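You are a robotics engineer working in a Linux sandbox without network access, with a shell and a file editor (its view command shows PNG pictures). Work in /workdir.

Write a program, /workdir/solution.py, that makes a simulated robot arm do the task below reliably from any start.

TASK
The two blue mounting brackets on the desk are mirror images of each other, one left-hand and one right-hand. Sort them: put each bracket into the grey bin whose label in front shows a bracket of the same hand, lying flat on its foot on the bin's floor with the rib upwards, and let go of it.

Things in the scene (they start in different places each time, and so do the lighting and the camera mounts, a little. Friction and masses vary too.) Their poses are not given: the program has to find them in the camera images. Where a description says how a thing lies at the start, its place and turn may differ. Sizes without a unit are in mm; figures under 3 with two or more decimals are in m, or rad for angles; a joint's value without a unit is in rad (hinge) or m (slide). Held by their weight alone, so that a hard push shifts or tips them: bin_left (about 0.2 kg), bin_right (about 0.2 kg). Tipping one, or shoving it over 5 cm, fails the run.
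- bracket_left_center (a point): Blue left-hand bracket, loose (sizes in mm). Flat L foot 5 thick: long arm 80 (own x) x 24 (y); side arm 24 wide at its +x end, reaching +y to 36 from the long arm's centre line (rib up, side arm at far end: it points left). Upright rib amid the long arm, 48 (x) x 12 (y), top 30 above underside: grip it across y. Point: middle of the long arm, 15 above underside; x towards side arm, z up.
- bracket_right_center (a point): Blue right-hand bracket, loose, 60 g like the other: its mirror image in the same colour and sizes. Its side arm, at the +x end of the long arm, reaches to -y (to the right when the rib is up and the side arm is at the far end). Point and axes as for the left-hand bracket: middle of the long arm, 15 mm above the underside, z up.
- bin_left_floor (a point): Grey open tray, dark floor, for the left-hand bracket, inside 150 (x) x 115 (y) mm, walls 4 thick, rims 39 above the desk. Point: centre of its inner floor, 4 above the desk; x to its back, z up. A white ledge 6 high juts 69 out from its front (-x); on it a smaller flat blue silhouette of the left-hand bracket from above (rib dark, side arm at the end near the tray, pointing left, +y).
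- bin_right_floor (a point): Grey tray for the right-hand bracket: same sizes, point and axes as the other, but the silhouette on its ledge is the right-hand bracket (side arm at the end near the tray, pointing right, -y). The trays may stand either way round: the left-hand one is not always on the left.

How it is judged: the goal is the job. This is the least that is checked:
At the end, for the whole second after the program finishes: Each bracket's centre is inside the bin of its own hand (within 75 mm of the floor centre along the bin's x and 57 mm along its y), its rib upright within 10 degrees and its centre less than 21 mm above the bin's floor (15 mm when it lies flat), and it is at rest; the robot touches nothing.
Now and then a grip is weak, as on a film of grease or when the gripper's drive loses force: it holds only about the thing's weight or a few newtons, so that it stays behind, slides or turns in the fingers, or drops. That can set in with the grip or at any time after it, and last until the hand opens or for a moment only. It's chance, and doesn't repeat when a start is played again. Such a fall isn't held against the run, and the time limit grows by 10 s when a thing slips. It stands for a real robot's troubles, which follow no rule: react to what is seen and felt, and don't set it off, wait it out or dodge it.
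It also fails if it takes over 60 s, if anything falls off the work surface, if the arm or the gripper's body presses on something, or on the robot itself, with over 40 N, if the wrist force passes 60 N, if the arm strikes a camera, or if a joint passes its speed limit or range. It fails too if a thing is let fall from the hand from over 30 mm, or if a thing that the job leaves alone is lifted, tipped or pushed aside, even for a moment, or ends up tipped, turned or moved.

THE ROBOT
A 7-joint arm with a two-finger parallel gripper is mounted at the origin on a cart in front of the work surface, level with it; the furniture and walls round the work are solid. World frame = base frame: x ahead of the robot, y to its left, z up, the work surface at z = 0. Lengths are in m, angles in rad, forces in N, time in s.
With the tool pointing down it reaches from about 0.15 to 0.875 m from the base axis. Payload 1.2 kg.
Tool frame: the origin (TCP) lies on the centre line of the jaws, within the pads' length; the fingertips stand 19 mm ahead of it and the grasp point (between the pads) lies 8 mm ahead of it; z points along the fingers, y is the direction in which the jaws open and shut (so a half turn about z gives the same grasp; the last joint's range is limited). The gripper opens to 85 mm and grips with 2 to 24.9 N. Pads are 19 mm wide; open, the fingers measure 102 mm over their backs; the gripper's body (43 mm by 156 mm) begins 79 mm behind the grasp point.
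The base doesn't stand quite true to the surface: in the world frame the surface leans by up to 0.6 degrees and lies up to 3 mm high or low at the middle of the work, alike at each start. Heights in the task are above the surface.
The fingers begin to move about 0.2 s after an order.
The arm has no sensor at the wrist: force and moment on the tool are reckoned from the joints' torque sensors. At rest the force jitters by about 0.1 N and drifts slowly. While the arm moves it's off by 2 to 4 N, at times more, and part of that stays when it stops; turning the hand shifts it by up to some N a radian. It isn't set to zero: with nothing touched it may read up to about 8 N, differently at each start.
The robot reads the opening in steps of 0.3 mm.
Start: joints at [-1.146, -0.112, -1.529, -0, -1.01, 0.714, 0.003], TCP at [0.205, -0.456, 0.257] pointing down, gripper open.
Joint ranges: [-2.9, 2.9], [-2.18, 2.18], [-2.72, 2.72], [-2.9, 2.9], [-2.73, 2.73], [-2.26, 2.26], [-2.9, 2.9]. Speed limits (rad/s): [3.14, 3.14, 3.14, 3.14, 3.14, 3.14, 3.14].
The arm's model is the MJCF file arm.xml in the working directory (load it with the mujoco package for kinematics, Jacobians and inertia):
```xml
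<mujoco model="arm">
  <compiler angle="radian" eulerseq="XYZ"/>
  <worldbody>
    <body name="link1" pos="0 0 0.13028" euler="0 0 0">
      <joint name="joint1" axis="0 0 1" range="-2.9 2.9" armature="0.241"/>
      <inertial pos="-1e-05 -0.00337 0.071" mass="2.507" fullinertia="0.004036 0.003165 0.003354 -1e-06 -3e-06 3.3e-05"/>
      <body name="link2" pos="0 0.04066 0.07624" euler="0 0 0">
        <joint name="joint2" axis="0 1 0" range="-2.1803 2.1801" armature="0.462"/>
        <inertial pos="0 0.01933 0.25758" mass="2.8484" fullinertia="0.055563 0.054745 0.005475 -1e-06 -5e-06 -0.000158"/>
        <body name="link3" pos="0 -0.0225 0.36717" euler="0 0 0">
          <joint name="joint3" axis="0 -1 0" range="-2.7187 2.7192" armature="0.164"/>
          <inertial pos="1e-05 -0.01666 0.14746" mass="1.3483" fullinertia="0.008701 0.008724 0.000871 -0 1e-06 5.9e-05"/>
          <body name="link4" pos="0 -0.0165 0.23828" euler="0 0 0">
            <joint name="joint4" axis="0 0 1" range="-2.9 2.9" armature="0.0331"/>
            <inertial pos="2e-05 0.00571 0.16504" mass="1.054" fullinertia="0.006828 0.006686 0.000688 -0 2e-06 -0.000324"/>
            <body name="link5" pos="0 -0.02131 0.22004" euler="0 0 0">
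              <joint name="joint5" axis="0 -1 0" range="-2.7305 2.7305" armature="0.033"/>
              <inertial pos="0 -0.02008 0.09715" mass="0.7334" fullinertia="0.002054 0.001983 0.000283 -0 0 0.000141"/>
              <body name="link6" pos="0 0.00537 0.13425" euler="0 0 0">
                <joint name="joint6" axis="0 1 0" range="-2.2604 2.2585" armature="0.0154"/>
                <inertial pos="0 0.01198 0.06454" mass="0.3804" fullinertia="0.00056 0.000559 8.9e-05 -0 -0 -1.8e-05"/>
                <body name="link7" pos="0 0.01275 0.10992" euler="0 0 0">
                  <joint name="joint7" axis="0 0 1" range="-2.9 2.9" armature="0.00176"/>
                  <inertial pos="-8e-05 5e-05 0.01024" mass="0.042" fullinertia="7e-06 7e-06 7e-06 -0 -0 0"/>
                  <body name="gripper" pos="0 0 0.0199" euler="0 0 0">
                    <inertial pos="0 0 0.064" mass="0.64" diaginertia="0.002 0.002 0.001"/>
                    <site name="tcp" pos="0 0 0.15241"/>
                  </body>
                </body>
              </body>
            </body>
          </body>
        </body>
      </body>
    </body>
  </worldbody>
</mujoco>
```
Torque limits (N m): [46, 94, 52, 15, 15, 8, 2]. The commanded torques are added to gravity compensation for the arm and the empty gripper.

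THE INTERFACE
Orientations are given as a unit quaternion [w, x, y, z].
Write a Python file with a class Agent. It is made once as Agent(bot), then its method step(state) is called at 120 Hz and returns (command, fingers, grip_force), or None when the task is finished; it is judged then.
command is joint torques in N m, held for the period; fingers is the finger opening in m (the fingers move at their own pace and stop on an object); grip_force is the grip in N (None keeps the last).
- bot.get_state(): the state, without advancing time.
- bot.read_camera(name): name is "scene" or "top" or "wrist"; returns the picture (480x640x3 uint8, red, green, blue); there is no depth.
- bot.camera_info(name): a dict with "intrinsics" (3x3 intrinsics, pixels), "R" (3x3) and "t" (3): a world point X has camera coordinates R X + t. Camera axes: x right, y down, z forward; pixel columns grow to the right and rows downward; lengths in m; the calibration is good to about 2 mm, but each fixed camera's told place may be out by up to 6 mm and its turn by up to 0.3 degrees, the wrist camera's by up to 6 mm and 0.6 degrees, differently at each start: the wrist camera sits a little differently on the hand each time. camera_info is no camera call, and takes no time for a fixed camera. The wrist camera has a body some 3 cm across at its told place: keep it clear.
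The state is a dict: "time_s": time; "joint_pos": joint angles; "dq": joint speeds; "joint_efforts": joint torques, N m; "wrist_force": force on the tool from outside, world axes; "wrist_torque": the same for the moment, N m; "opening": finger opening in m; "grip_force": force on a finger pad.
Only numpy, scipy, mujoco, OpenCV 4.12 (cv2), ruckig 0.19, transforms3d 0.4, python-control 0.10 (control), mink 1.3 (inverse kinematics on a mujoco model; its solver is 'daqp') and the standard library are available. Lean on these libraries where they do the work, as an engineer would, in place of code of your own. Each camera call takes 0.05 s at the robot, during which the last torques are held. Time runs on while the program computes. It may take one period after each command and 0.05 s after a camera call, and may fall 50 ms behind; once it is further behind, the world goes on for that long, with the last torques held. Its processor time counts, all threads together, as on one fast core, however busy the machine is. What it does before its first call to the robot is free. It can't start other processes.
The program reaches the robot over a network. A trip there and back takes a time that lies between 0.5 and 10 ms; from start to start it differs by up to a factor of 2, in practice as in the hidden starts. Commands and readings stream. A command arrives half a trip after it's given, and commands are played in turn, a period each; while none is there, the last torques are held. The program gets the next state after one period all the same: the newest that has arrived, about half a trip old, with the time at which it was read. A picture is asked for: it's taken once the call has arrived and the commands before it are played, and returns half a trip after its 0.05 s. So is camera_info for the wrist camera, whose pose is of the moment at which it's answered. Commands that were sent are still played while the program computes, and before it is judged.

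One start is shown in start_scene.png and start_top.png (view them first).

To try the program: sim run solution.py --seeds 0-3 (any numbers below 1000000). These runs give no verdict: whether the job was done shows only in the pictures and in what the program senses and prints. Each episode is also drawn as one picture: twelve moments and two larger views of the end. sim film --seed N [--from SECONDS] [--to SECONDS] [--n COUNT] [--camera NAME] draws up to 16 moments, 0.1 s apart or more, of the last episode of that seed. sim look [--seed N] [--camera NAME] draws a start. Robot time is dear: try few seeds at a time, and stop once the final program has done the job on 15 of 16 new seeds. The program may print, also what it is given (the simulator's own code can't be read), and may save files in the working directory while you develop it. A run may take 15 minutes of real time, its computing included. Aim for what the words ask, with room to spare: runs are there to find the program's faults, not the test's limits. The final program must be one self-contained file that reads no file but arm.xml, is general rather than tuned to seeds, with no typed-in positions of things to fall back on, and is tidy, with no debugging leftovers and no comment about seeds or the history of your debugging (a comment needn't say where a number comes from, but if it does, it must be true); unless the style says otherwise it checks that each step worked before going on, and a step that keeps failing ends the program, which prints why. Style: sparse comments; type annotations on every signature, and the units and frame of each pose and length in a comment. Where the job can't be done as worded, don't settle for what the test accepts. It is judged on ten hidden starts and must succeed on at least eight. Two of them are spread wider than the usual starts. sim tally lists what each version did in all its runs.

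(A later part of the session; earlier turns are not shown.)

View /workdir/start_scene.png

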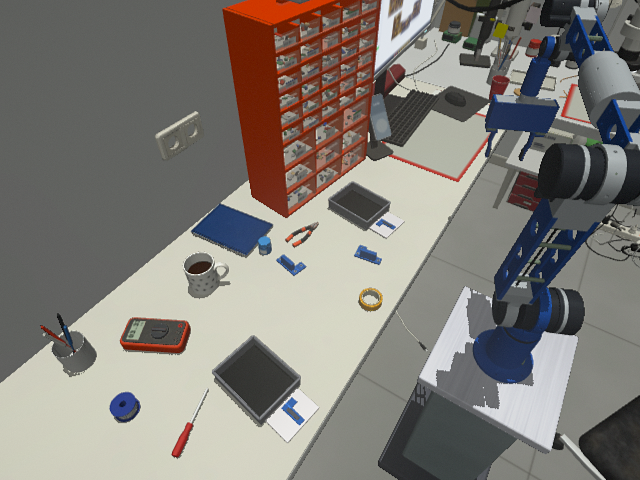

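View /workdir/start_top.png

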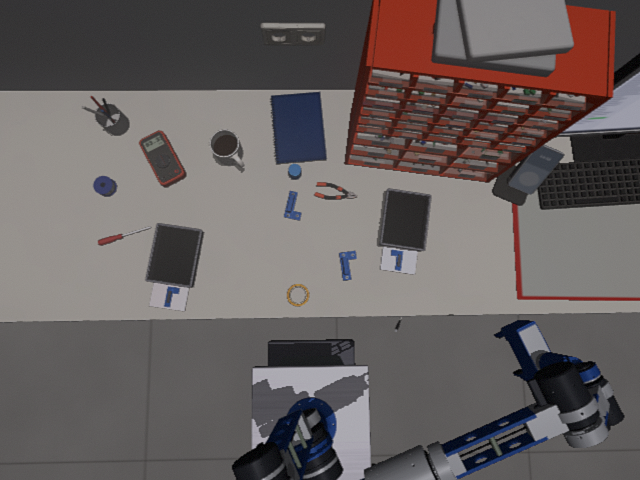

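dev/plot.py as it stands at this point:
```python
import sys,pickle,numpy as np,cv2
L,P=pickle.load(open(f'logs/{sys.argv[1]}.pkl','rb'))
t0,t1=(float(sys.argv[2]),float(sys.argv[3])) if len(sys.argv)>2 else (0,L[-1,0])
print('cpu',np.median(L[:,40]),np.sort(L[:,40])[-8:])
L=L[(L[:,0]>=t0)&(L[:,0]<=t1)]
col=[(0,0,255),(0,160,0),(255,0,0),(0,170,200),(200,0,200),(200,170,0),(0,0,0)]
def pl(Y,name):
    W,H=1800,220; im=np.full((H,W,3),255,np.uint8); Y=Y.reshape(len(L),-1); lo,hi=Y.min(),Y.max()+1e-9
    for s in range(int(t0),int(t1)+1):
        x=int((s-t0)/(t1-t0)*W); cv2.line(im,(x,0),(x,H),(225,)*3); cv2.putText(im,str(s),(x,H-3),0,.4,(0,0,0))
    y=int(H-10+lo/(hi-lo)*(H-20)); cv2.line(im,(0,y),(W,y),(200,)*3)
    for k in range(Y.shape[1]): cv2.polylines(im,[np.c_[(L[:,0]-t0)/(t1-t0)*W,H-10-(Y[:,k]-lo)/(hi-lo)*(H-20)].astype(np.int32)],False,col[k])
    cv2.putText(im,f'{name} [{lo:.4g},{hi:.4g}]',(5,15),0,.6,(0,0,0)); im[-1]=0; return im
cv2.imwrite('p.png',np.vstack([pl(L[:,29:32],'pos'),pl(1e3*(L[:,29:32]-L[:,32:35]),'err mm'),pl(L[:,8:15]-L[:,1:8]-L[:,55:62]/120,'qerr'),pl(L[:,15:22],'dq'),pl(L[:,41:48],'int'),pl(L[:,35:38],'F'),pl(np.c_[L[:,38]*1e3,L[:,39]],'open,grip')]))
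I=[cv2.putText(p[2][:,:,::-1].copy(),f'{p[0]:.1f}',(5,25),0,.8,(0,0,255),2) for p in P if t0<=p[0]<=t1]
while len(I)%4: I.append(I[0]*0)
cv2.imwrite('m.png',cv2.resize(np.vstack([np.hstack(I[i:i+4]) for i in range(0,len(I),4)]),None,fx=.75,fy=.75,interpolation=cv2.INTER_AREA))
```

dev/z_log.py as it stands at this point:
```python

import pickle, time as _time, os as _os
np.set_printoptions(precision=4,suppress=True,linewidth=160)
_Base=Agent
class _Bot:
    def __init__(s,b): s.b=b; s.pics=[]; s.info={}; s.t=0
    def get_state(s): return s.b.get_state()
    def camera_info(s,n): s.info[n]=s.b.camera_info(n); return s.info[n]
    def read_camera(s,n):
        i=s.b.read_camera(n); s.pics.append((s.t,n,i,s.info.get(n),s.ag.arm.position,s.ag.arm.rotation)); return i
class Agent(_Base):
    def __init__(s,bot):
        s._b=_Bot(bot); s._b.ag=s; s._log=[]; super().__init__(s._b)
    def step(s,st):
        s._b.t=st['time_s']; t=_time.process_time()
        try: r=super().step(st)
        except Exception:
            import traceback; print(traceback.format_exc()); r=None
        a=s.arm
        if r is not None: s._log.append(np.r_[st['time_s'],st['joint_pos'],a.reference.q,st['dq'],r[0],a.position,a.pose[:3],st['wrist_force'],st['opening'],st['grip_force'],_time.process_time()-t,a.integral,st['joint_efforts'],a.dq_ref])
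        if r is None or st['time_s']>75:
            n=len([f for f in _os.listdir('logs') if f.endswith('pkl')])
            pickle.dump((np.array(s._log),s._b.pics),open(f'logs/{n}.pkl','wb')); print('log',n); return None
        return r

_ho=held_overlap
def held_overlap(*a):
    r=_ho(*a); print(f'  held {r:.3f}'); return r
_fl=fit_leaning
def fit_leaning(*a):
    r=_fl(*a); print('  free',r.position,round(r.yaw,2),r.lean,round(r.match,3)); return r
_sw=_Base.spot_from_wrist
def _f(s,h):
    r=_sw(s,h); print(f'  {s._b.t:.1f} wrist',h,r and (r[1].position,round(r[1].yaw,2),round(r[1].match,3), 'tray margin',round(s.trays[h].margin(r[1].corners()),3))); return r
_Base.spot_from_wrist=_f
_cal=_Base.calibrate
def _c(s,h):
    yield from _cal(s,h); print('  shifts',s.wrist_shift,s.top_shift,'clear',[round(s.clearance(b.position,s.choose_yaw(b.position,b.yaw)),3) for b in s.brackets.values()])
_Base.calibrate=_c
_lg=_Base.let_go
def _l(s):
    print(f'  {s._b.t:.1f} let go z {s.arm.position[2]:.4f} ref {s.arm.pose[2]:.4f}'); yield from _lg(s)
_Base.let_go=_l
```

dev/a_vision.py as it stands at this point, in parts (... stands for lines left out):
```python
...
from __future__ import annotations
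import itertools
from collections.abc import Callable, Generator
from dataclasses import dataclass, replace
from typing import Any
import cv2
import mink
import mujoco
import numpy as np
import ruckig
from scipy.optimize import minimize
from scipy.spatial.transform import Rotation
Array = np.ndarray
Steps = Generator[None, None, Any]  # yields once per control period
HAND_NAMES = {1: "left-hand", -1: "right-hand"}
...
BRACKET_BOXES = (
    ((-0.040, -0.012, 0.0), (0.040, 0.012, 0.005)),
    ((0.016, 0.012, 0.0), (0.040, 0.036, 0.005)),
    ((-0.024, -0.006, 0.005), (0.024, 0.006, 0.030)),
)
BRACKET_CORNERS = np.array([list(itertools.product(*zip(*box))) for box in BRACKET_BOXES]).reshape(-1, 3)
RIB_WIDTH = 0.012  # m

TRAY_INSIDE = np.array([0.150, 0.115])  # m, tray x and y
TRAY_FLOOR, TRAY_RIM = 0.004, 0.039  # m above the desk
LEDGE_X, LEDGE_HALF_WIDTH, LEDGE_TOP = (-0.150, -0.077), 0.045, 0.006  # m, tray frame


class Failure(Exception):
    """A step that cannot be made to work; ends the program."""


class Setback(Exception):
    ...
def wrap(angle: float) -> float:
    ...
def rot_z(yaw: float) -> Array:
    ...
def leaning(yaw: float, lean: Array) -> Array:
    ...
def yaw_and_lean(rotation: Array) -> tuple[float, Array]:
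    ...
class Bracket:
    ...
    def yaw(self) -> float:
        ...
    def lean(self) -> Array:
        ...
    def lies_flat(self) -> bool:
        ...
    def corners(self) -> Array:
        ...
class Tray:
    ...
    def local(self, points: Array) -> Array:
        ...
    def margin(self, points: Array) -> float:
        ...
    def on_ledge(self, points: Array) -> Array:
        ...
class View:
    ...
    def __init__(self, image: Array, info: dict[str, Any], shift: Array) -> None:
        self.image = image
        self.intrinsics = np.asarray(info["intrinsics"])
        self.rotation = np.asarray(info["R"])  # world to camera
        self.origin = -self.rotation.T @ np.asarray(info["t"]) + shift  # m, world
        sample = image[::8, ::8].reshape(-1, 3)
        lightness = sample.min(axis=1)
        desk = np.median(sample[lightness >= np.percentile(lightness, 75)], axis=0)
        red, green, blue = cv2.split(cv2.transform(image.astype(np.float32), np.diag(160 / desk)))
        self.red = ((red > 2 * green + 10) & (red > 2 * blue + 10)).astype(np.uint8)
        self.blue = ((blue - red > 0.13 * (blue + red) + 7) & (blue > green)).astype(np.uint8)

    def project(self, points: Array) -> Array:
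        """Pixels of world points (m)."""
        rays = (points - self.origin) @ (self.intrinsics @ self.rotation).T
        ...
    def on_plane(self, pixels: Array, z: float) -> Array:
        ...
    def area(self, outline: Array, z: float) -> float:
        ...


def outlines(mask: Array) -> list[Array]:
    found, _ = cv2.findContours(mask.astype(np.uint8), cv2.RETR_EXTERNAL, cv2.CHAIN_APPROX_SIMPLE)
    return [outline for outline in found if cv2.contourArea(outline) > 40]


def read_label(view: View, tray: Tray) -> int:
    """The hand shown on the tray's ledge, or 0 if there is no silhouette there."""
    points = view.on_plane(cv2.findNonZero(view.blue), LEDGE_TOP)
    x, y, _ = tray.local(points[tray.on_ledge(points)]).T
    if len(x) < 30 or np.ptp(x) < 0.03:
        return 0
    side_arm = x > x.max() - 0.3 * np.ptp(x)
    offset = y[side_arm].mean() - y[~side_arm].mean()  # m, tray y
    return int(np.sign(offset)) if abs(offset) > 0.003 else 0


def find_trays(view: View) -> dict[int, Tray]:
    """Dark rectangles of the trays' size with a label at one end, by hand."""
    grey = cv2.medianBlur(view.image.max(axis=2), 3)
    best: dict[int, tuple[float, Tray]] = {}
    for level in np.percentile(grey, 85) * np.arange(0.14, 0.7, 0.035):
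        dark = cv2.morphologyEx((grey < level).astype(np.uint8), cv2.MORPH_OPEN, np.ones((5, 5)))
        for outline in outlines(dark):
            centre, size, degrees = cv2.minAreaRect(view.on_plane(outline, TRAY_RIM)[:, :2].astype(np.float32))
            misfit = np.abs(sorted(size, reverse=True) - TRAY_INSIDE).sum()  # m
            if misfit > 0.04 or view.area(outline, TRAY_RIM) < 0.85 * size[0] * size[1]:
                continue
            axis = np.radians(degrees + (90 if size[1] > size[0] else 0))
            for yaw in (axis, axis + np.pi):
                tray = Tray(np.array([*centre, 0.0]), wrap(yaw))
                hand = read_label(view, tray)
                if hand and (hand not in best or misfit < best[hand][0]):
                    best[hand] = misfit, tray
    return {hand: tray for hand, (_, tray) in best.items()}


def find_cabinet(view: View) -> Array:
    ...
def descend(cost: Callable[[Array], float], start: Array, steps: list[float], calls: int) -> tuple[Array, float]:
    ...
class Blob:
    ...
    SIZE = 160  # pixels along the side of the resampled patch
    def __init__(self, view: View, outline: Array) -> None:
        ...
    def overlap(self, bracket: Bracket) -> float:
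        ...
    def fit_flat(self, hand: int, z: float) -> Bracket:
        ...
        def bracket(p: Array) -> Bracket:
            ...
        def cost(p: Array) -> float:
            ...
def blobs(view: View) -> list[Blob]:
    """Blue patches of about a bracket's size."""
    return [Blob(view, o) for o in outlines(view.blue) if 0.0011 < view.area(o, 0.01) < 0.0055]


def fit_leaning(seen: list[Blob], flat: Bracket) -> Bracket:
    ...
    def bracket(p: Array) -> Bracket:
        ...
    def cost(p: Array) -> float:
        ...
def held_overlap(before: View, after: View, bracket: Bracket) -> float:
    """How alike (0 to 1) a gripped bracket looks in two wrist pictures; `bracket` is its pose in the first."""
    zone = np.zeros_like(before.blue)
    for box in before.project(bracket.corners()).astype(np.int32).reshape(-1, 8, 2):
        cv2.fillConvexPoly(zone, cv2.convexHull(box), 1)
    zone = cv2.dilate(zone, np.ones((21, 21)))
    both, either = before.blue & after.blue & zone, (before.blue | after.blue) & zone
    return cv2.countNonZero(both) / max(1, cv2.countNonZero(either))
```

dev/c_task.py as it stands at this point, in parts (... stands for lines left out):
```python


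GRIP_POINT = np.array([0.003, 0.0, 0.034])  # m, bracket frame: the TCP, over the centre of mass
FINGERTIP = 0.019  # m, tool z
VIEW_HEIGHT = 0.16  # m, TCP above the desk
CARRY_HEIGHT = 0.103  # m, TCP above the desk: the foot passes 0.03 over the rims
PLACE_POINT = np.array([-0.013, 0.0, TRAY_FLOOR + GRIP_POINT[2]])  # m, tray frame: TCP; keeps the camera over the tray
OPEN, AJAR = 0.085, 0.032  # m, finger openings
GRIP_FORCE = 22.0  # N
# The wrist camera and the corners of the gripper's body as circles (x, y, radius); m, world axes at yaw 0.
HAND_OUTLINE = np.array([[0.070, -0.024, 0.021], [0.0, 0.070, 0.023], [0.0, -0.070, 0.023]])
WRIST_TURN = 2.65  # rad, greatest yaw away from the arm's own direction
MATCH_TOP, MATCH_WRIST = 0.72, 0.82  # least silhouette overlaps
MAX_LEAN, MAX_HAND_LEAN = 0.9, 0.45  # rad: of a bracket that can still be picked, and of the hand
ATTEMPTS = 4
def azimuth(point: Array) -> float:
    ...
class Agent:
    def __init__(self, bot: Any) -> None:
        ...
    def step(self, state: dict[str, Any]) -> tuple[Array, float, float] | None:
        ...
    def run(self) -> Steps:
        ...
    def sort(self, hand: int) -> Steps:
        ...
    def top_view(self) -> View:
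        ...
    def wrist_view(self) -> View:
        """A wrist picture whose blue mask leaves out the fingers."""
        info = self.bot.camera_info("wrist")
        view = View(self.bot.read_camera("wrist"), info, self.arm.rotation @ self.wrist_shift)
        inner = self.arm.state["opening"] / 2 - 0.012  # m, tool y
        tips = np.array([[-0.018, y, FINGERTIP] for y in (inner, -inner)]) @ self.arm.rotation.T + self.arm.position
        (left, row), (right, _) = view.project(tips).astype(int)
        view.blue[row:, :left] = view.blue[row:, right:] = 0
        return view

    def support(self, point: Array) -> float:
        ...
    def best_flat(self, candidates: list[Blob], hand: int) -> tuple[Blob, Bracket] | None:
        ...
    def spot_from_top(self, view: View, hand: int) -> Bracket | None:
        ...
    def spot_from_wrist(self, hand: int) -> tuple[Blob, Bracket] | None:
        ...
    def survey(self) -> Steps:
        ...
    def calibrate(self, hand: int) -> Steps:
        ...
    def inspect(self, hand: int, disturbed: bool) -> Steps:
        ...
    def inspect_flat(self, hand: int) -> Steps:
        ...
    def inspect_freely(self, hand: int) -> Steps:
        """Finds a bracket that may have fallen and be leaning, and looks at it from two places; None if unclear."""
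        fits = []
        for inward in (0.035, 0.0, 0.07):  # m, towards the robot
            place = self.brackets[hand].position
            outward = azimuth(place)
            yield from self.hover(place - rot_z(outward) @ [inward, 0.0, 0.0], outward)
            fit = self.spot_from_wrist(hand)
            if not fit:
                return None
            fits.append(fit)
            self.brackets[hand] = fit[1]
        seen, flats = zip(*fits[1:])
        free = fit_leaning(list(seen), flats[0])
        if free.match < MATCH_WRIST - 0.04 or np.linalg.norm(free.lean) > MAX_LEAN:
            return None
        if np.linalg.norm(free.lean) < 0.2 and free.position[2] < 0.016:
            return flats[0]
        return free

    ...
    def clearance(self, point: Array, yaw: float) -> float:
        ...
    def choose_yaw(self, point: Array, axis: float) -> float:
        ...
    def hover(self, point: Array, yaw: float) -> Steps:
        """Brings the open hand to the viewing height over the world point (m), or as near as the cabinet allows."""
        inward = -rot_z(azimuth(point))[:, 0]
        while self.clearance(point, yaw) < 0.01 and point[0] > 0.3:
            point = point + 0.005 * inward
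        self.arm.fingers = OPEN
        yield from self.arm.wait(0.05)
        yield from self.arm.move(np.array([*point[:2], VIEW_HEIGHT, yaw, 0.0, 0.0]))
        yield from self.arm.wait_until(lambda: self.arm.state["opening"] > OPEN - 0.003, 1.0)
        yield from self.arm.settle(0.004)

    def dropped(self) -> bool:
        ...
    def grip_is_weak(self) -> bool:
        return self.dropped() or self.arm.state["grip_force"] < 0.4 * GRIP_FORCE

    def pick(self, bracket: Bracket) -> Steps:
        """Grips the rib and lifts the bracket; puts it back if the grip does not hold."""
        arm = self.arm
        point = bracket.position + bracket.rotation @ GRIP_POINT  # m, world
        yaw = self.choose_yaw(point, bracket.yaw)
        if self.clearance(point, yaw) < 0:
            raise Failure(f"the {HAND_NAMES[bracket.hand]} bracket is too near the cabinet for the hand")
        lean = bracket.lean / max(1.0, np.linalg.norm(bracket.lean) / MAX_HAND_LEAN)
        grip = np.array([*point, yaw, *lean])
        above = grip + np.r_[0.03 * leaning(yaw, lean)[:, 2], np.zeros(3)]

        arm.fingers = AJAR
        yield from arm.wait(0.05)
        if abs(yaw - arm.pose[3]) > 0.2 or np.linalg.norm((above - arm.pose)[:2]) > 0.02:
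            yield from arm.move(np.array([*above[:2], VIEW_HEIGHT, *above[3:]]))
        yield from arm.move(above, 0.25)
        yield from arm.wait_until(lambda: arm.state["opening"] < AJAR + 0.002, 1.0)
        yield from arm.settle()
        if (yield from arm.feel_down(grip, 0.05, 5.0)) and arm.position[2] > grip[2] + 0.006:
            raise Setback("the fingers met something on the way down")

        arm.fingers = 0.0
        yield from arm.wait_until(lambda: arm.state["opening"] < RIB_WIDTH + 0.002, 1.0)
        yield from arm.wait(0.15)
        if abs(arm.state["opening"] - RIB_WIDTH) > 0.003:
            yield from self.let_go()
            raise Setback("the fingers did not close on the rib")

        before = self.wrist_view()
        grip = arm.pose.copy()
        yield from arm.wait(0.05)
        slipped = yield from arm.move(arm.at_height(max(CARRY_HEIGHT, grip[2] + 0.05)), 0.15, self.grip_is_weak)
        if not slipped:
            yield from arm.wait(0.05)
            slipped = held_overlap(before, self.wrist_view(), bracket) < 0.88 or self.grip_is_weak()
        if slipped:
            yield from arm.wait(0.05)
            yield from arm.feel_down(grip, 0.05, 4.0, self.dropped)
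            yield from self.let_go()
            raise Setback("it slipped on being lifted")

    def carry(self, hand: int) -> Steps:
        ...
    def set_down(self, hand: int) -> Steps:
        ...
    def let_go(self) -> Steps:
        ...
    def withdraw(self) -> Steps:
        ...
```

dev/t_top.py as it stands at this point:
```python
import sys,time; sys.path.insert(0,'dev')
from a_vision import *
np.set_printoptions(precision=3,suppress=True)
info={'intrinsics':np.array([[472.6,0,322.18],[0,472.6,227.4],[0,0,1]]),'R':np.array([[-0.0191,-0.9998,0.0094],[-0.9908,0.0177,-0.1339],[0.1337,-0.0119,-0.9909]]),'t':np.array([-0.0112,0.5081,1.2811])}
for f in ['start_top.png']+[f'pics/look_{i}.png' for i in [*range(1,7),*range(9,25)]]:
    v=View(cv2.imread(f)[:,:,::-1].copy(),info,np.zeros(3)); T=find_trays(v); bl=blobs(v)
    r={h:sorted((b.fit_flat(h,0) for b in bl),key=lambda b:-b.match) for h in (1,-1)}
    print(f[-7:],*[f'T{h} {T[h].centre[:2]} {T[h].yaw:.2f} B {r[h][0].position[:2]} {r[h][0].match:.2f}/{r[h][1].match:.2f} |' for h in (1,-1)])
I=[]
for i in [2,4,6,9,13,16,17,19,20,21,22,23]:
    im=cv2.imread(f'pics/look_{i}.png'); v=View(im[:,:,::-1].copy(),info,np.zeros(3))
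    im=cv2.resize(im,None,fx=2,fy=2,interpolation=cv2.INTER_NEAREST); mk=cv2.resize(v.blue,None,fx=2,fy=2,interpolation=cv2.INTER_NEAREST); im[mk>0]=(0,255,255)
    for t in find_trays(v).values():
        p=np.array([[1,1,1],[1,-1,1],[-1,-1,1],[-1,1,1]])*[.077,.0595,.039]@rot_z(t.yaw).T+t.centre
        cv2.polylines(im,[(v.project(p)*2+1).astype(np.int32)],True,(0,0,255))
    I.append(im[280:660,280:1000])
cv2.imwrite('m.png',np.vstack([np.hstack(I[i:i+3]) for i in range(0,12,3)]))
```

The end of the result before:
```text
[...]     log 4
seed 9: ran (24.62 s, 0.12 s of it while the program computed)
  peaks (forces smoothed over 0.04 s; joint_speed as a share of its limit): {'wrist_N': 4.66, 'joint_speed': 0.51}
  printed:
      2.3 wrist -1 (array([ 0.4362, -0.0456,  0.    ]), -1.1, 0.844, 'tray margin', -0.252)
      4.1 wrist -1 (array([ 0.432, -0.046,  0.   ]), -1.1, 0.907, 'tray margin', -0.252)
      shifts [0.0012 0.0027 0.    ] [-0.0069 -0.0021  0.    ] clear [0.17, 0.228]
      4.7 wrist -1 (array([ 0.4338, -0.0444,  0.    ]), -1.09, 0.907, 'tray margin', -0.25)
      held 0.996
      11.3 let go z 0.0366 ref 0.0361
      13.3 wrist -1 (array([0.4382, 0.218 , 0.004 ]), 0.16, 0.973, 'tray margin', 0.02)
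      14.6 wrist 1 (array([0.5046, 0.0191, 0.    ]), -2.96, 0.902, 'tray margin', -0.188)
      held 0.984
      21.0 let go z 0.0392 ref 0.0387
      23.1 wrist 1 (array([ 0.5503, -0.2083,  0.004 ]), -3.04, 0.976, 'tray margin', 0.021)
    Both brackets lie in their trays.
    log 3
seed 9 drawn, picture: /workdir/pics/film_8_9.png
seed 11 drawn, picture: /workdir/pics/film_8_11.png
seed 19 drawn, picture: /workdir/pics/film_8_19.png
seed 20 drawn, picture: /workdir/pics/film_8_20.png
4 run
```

```bash
cd /workdir; python dev/plot.py 6 6 14; cat > dev/an3.py <<'E'
import sys,pickle,numpy as np,cv2
sys.path.insert(0,'dev'); from a_vision import *
I=[]
for n,k,h in [(3,1,-1),(3,2,-1),(6,1,-1),(5,1,-1),(5,7,1),(3,6,-1)]:
    L,P=pickle.load(open(f'logs/{n}.pkl','rb')); v=View(P[k][2],P[k][3],np.zeros(3))
    b=max((x.fit_flat(h,0) for x in blobs(v)),key=lambda b:b.match)
    im=cv2.resize(P[k][2][:,:,::-1],None,fx=4,fy=4,interpolation=cv2.INTER_NEAREST); mk=cv2.resize(v.blue,None,fx=4,fy=4,interpolation=cv2.INTER_NEAREST)
    cv2.drawContours(im,cv2.findContours(mk,cv2.RETR_LIST,1)[0],-1,(0,255,255))
    for box in (v.project(b.corners())*4+1.5).astype(np.int32).reshape(-1,8,2): cv2.polylines(im,[cv2.convexHull(box)],True,(0,0,255))
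    I.append(cv2.putText(im[580:1180,860:1460].copy(),f'{b.match:.3f}',(5,20),0,.7,(0,0,255)))
cv2.imwrite('m.png',np.vstack([np.hstack(I[:3]),np.hstack(I[3:])]))
E
python dev/an3.py
```

View /workdir/m.png

View /workdir/p.png

```text
cpu 0.0 [0.01021193 0.01322659 0.01524055 0.01583898 0.01679936 0.01682867
 0.0210096  0.17099452]
```

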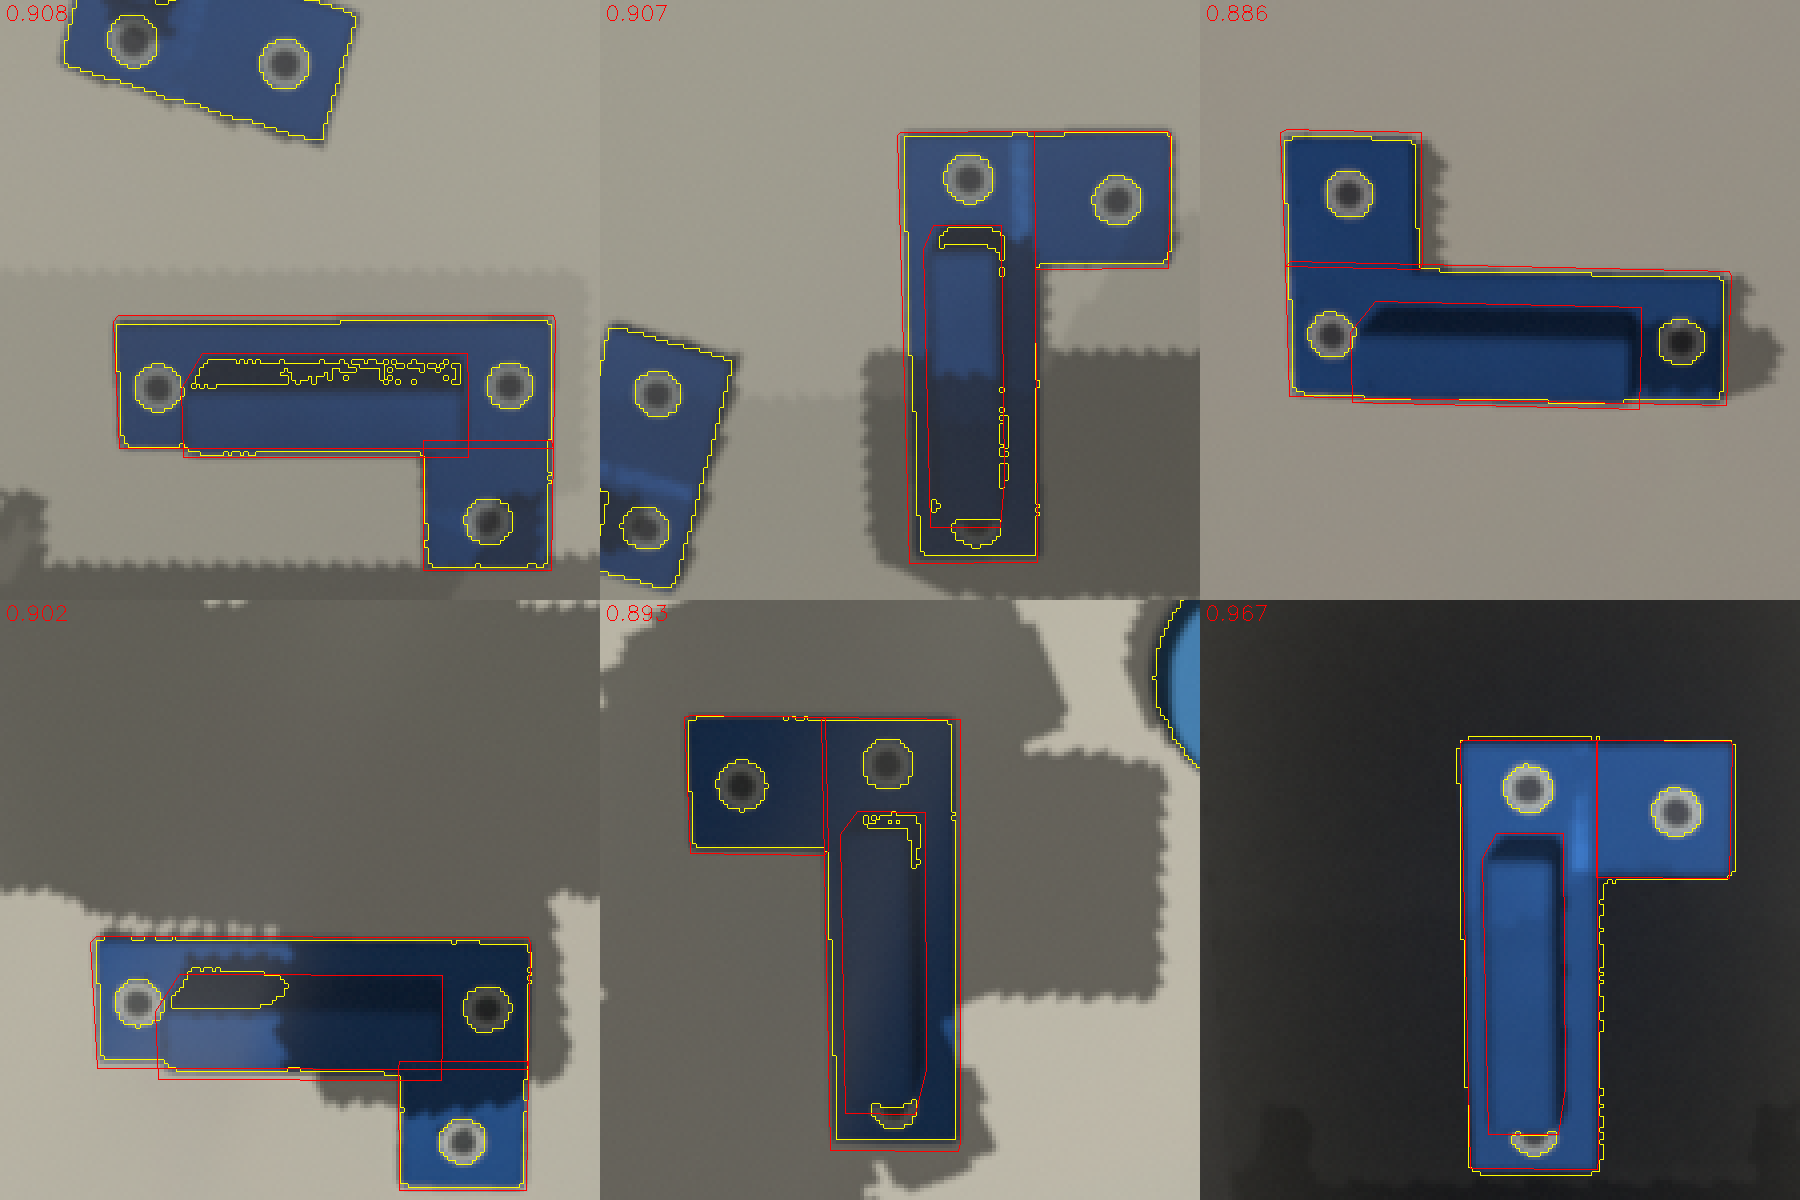

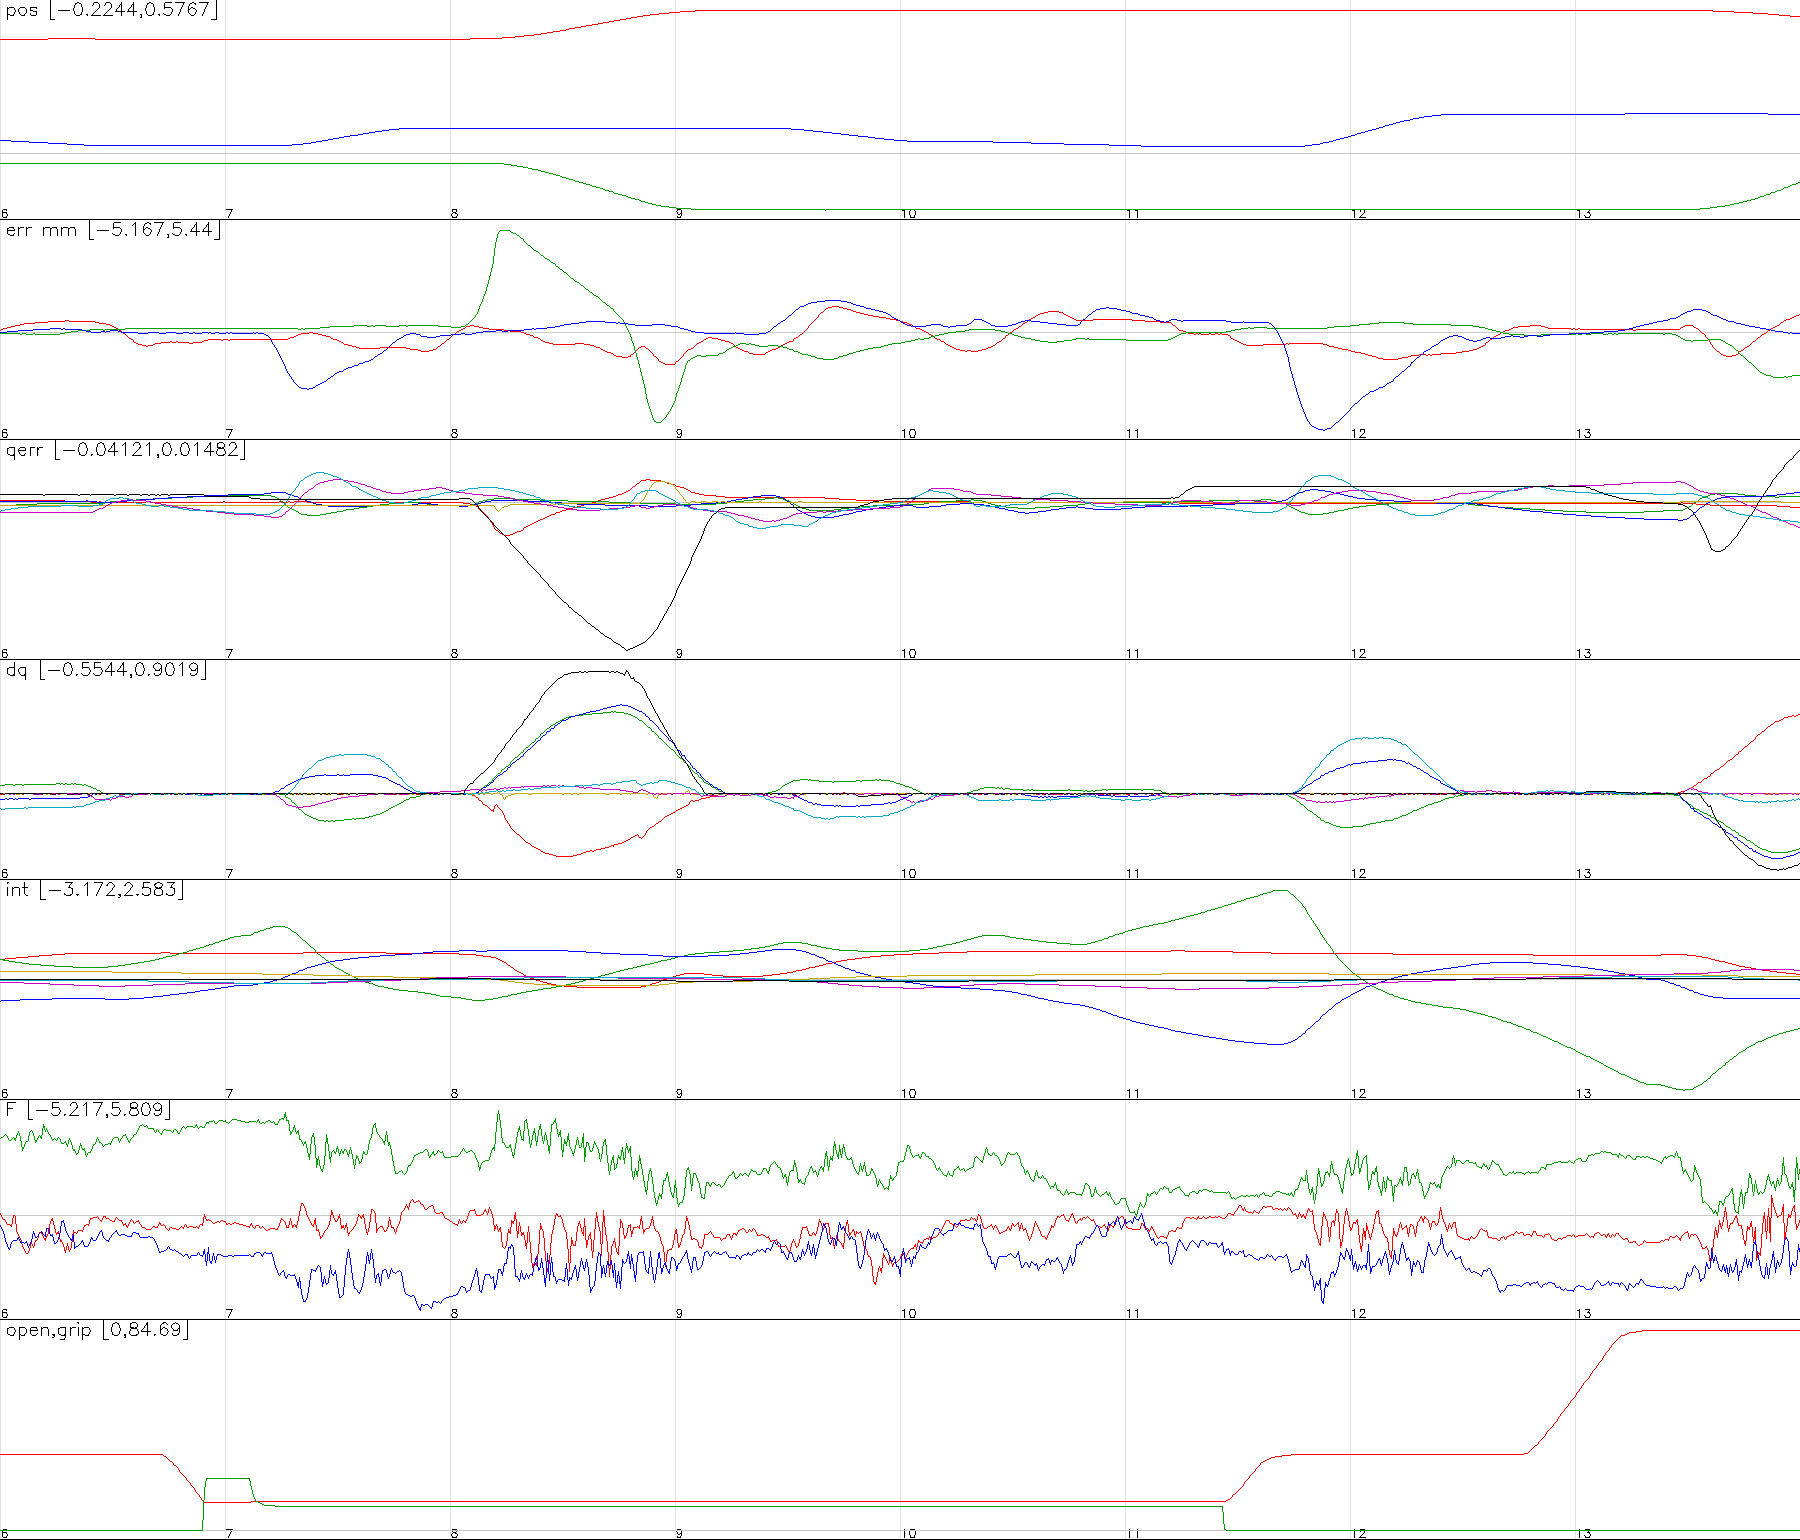

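```bash
cd /workdir; python - <<'E'
s=open('dev/a_vision.py').read()
s=s.replace('''        self.red = ((red > 2 * green + 10) & (red > 2 * blue + 10)).astype(np.uint8)
        self.blue = ((blue - red > 0.13 * (blue + red) + 7) & (blue > green)).astype(np.uint8)
''','''        self.red = ((red > 2 * green + 10) & (red > 2 * blue + 10)).astype(np.uint8)
        self.blueness = (blue - red - 7) / (blue + red + 1) * (blue > green)

    def blue(self, level: float = 0.13) -> Array:
        return (self.blueness > level).astype(np.uint8)
''')
s=s.replace('''    points = view.on_plane(cv2.findNonZero(view.blue), LEDGE_TOP)
    x, y, _ = tray.local(points[tray.on_ledge(points)]).T
''','''    x, y, _ = tray.local(blue_points[tray.on_ledge(blue_points)]).T
''').replace('''def read_label(view: View, tray: Tray) -> int:
    """The hand shown on the tray's ledge, or 0 if there is no silhouette there."""''','''def read_label(blue_points: Array, tray: Tray) -> int:
    """The hand that the blue points (m, world) show on the tray's ledge, or 0 if they show none."""''').replace("read_label(view, tray)","read_label(blue_points, tray)")
s=s.replace('''    best: dict[int, tuple''','''    blue_points = view.on_plane(np.argwhere(view.blue())[:, ::-1], LEDGE_TOP)
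    best: dict[int, tuple''')
s=s.replace("(-0.150, -0.077)","(-0.150, -0.081)")
s=s.replace('''    """Blue patches of about a bracket's size."""
    return [Blob(view, o) for o in outlines(view.blue) if 0.0011 < view.area(o, 0.01) < 0.0055]''','''    """Blue patches of about a bracket's size, cut at several levels because glare pales the blue."""
    return [Blob(view, outline) for level in (0.05, 0.12, 0.2) for outline in outlines(view.blue(level))
            if 0.0014 < view.area(outline, 0.01) < 0.0055]''')
s=s.replace("np.zeros_like(before.blue)","np.zeros_like(before.red)").replace("before.blue & after.blue & zone, (before.blue | after.blue) & zone","before.blue() & after.blue() & zone, (before.blue() | after.blue()) & zone")
open('dev/a_vision.py','w').write(s)
s=open('dev/c_task.py').read()
s=s.replace("view.blue[row:, :left] = view.blue[row:, right:] = 0","view.blueness[row:, :left] = view.blueness[row:, right:] = 0").replace("whose blue mask leaves out the fingers","in which the blue of the fingers is blanked")
s=s.replace("0.4 * GRIP_FORCE","0.7 * GRIP_FORCE")
s=s.replace('''        """Brings the open hand to the viewing height over the world point (m), or as near as the cabinet allows."""
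''','''        """Brings the open hand to where its camera sees the world point (m), or as near as the cabinet allows."""
        point = point - rot_z(yaw) @ [VIEW_SETBACK, 0.0, 0.0]
''')
s=s.replace("CARRY_HEIGHT = 0.103","VIEW_SETBACK = 0.02  # m, TCP short of the thing looked at, which then shows clear of the fingers\nCARRY_HEIGHT = 0.103")
s=s.replace("(above - arm.pose)[:2]) > 0.02:","(above - arm.pose)[:2]) > 0.035:")
s=s.replace("(0.035, 0.0, 0.07)","(0.015, -0.015, 0.05)")
open('dev/c_task.py','w').write(s)
E
cat > dev/t_top.py <<'E'
import sys,time,glob; sys.path.insert(0,'dev')
import a_vision
from a_vision import *
info={'intrinsics':np.array([[472.6,0,322.18],[0,472.6,227.4],[0,0,1]]),'R':np.array([[-0.0191,-0.9998,0.0094],[-0.9908,0.0177,-0.1339],[0.1337,-0.0119,-0.9909]]),'t':np.array([-0.0112,0.5081,1.2811])}
np.set_printoptions(precision=2,suppress=True)
for i in [*range(1,7),*range(9,int(sys.argv[1]))]:
    v=View(cv2.imread(f'pics/look_{i}.png')[:,:,::-1].copy(),info,np.zeros(3)); t=time.time(); T=find_trays(v); bl=blobs(v); o=[]
    for h in (1,-1):
        r=sorted((b.fit_flat(h,0) for b in bl),key=lambda b:-b.match); n=next(x for x in r if np.linalg.norm(x.position-r[0].position)>.03)
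        o.append(f'{r[0].position[:2]} {r[0].match:.2f}/{n.match:.2f}')
    t=time.time()-t; ok=''
    for lv in (0.04,0.08,0.13,0.2,0.28):
        bp=v.on_plane(np.argwhere(v.blue(lv))[:,::-1],LEDGE_TOP); ok+=str(sum(read_label(bp,T[h])==h for h in T))
    c=find_cabinet(v).reshape(-1,2)
    print(i,*o,len(T),ok,f'{t:.2f}s',[round(-cv2.pointPolygonTest(c,p,True),3) for p in [(.6,-.1),(.6,-.3),(.6,-.5)]])
E
for s in $(seq 23 46); do sim look --seed $s --camera top >/dev/null; done; python dev/t_top.py 49
```

```text
1 [ 0.59 -0.03] 0.90/0.67 [ 0.42 -0.12] 0.90/0.64 2 22222 0.24s [0.12, 0.092, 0.065]
2 [0.56 0.07] 0.87/0.64 [ 0.55 -0.09] 0.85/0.66 2 22222 0.25s [0.109, 0.084, 0.059]
3 [ 0.47 -0.02] 0.90/0.66 [0.64 0.17] 0.88/0.64 2 22222 0.27s [0.11, 0.081, 0.054]
4 [0.56 0.05] 0.89/0.66 [ 0.48 -0.16] 0.90/0.63 2 22222 0.22s [0.08, 0.054, 0.029]
5 [ 0.54 -0.11] 0.88/0.64 [0.53 0.06] 0.87/0.63 2 22222 0.25s [0.094, 0.065, 0.037]
6 [0.56 0.19] 0.85/0.62 [ 0.52 -0.02] 0.87/0.63 2 22222 0.22s [0.255, 0.176, 0.106]
9 [ 0.42 -0.19] 0.90/0.68 [ 0.6  -0.01] 0.90/0.63 2 22222 0.23s [0.114, 0.085, 0.058]
10 [ 0.42 -0.04] 0.88/0.63 [0.54 0.05] 0.86/0.63 2 22222 0.20s [0.093, 0.066, 0.04]
11 [0.49 0.  ] 0.88/0.63 [ 0.42 -0.06] 0.88/0.64 2 22222 0.26s [0.103, 0.068, 0.035]
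12 [0.5  0.06] 0.88/0.64 [ 0.5  -0.13] 0.89/0.64 2 22222 0.23s [0.1, 0.073, 0.049]
13 [0.46 0.09] 0.90/0.64 [ 0.42 -0.05] 0.91/0.64 2 22222 0.23s [0.082, 0.047, 0.014]
14 [ 0.51 -0.21] 0.90/0.63 [0.48 0.1 ] 0.86/0.64 2 22222 0.26s [0.093, 0.056, 0.019]
15 [ 0.55 -0.15] 0.90/0.65 [0.57 0.06] 0.89/0.64 2 22222 0.23s [0.186, 0.152, 0.118]
16 [ 0.39 -0.01] 0.91/0.64 [0.61 0.12] 0.89/0.63 2 22222 0.23s [0.086, 0.061, 0.036]
17 [ 0.53 -0.03] 0.88/0.63 [ 0.56 -0.17] 0.89/0.63 2 22222 0.26s [0.287, 0.198, 0.112]
18 [ 0.57 -0.02] 0.88/0.64 [0.64 0.1 ] 0.86/0.64 2 22222 0.25s [0.105, 0.075, 0.045]
19 [ 0.46 -0.09] 0.90/0.64 [0.53 0.06] 0.90/0.63 2 22222 0.23s [0.198, 0.152, 0.106]
20 [0.62 0.17] 0.85/0.63 [ 0.47 -0.05] 0.87/0.66 2 22222 0.27s [0.1, 0.071, 0.042]
21 [0.61 0.08] 0.85/0.64 [ 0.37 -0.15] 0.89/0.64 2 22222 0.25s [0.094, 0.067, 0.04]
22 [ 0.5  -0.14] 0.89/0.65 [0.49 0.07] 0.90/0.64 2 22221 0.24s [0.101, 0.116, 0.144]
23 [ 0.4  -0.15] 0.88/0.63 [0.57 0.05] 0.87/0.64 2 22222 0.26s [0.242, 0.12, 0.005]
24 [ 0.52 -0.04] 0.87/0.66 [ 0.45 -0.09] 0.86/0.64 2 22222 0.22s [0.081, 0.047, 0.013]
25 [0.52 0.  ] 0.88/0.64 [ 0.46 -0.1 ] 0.91/0.63 2 22222 0.24s [0.1, 0.063, 0.028]
26 [ 0.52 -0.16] 0.91/0.63 [0.56 0.01] 0.90/0.64 2 22222 0.21s [0.115, 0.084, 0.053]
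27 [ 0.53 -0.16] 0.87/0.64 [ 0.6  -0.02] 0.88/0.63 2 22220 0.21s [0.226, 0.19, 0.198]
28 [ 0.62 -0.01] 0.86/0.63 [ 0.41 -0.06] 0.88/0.64 2 22222 0.20s [0.093, 0.074, 0.058]
29 [ 0.41 -0.17] 0.88/0.65 [0.62 0.19] 0.86/0.65 2 22222 0.31s [0.105, 0.07, 0.037]
30 [0.46 0.04] 0.90/0.63 [0.61 0.23] 0.87/0.63 2 22222 0.23s [0.099, 0.072, 0.046]
31 [ 0.55 -0.03] 0.89/0.64 [ 0.39 -0.11] 0.91/0.63 2 22222 0.25s [0.081, 0.05, 0.019]
32 [ 0.53 -0.01] 0.88/0.65 [0.54 0.13] 0.87/0.64 2 22222 0.24s [0.108, 0.074, 0.04]
33 [0.62 0.12] 0.86/0.62 [ 0.46 -0.18] 0.88/0.66 2 02222 0.24s [0.099, 0.067, 0.034]
34 [ 0.41 -0.13] 0.89/0.64 [0.5  0.18] 0.89/0.64 2 22222 0.23s [0.093, 0.062, 0.031]
35 [ 0.46 -0.06] 0.89/0.66 [0.6  0.04] 0.89/0.66 2 22222 0.22s [0.08, 0.049, 0.02]
36 [ 0.46 -0.1 ] 0.91/0.65 [0.5  0.06] 0.89/0.64 2 02222 0.25s [0.322, 0.236, 0.15]
37 [ 0.54 -0.07] 0.88/0.64 [0.56 0.13] 0.86/0.64 2 22222 0.25s [0.295, 0.19, 0.113]
38 [ 0.5  -0.14] 0.88/0.64 [0.6  0.15] 0.86/0.63 2 22222 0.21s [0.122, 0.1, 0.083]
39 [ 0.41 -0.18] 0.87/0.65 [0.63 0.1 ] 0.87/0.62 2 22222 0.23s [0.088, 0.053, 0.018]
40 [ 0.52 -0.04] 0.89/0.64 [0.48 0.15] 0.91/0.64 2 22222 0.24s [0.155, 0.115, 0.076]
41 [0.56 0.11] 0.88/0.63 [ 0.57 -0.17] 0.88/0.63 2 22222 0.25s [0.115, 0.087, 0.061]
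42 [ 0.48 -0.03] 0.90/0.70 [ 0.35 -0.21] 0.90/0.69 2 22222 0.27s [0.098, 0.074, 0.058]
43 [0.51 0.13] 0.87/0.63 [ 0.51 -0.  ] 0.86/0.63 2 22222 0.25s [0.142, 0.124, 0.109]
44 [0.49 0.07] 0.88/0.64 [ 0.46 -0.13] 0.89/0.64 2 22222 0.18s [0.275, 0.235, 0.195]
45 [ 0.41 -0.05] 0.89/0.66 [0.65 0.03] 0.88/0.64 2 02222 0.25s [0.109, 0.081, 0.053]
46 [0.52 0.19] 0.88/0.64 [ 0.46 -0.01] 0.90/0.64 2 22222 0.20s [0.102, 0.073, 0.045]
47 [ 0.54 -0.1 ] 0.88/0.65 [0.56 0.04] 0.87/0.63 2 22222 0.22s [0.084, 0.055, 0.026]
48 [0.45 0.02] 0.91/0.64 [ 0.57 -0.07] 0.89/0.66 2 22222 0.25s [0.118, 0.088, 0.06]
```

```bash
cd /workdir; sed -i 's/((red > 2 \* green + 10) \& (red > 2 \* blue + 10))/((red > 1.25 * green + 8) \& (red > 1.25 * blue + 8))/' dev/a_vision.py; python dev/t_top.py 49 | awk '{print $1,$(NF-2),$(NF-1),$NF}' | paste - - - -; cat > dev/t_cab.py <<'E'
exec(open('dev/t_top.py').read().split('for i in')[0])
I=[]
for i in [6,17,23,27,30,36,37,44,13,22,42,45]:
    im=cv2.imread(f'pics/look_{i}.png'); v=View(im[:,:,::-1].copy(),info,np.zeros(3)); im[v.red>0]=(0,255,255)
    c=find_cabinet(v).reshape(-1,2); cv2.polylines(im,[v.project(np.c_[c,0*c[:,0]]).astype(np.int32)],True,(255,0,0)); I.append(im[:330,140:])
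cv2.imwrite('m.png',np.vstack([np.hstack(I[i:i+4]) for i in range(0,12,4)]))
E
python dev/t_cab.py
```

View /workdir/m.png

```text
1 [0.119, 0.091, 0.064]	2 [0.108, 0.082, 0.058]	3 [0.109, 0.079, 0.051]	4 [0.079, 0.053, 0.028]
5 [0.093, 0.064, 0.037]	6 [0.107, 0.072, 0.038]	9 [0.113, 0.084, 0.058]	10 [0.092, 0.065, 0.04]
11 [0.103, 0.068, 0.035]	12 [0.098, 0.071, 0.049]	13 [0.081, 0.046, 0.013]	14 [0.092, 0.055, 0.019]
15 [0.123, 0.094, 0.068]	16 [0.086, 0.06, 0.034]	17 [0.105, 0.074, 0.046]	18 [0.105, 0.075, 0.045]
19 [0.118, 0.09, 0.062]	20 [0.099, 0.069, 0.04]	21 [0.092, 0.065, 0.04]	22 [0.099, 0.071, 0.046]
23 [0.076, 0.04, 0.004]	24 [0.08, 0.045, 0.012]	25 [0.099, 0.061, 0.025]	26 [0.115, 0.083, 0.053]
27 [0.101, 0.065, 0.031]	28 [0.092, 0.062, 0.032]	29 [0.105, 0.069, 0.037]	30 [0.098, 0.071, 0.046]
31 [0.081, 0.049, 0.018]	32 [0.108, 0.072, 0.039]	33 [0.098, 0.066, 0.034]	34 [0.093, 0.061, 0.031]
35 [0.079, 0.048, 0.019]	36 [0.117, 0.091, 0.067]	37 [0.096, 0.063, 0.031]	38 [0.089, 0.057, 0.028]
39 [0.088, 0.051, 0.017]	40 [0.089, 0.057, 0.026]	41 [0.114, 0.086, 0.059]	42 [0.098, 0.059, 0.024]
43 [0.076, 0.043, 0.011]	44 [0.078, 0.042, 0.006]	45 [0.108, 0.08, 0.053]	46 [0.102, 0.071, 0.043]
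47 [0.083, 0.053, 0.025]	48 [0.117, 0.087, 0.06]
```

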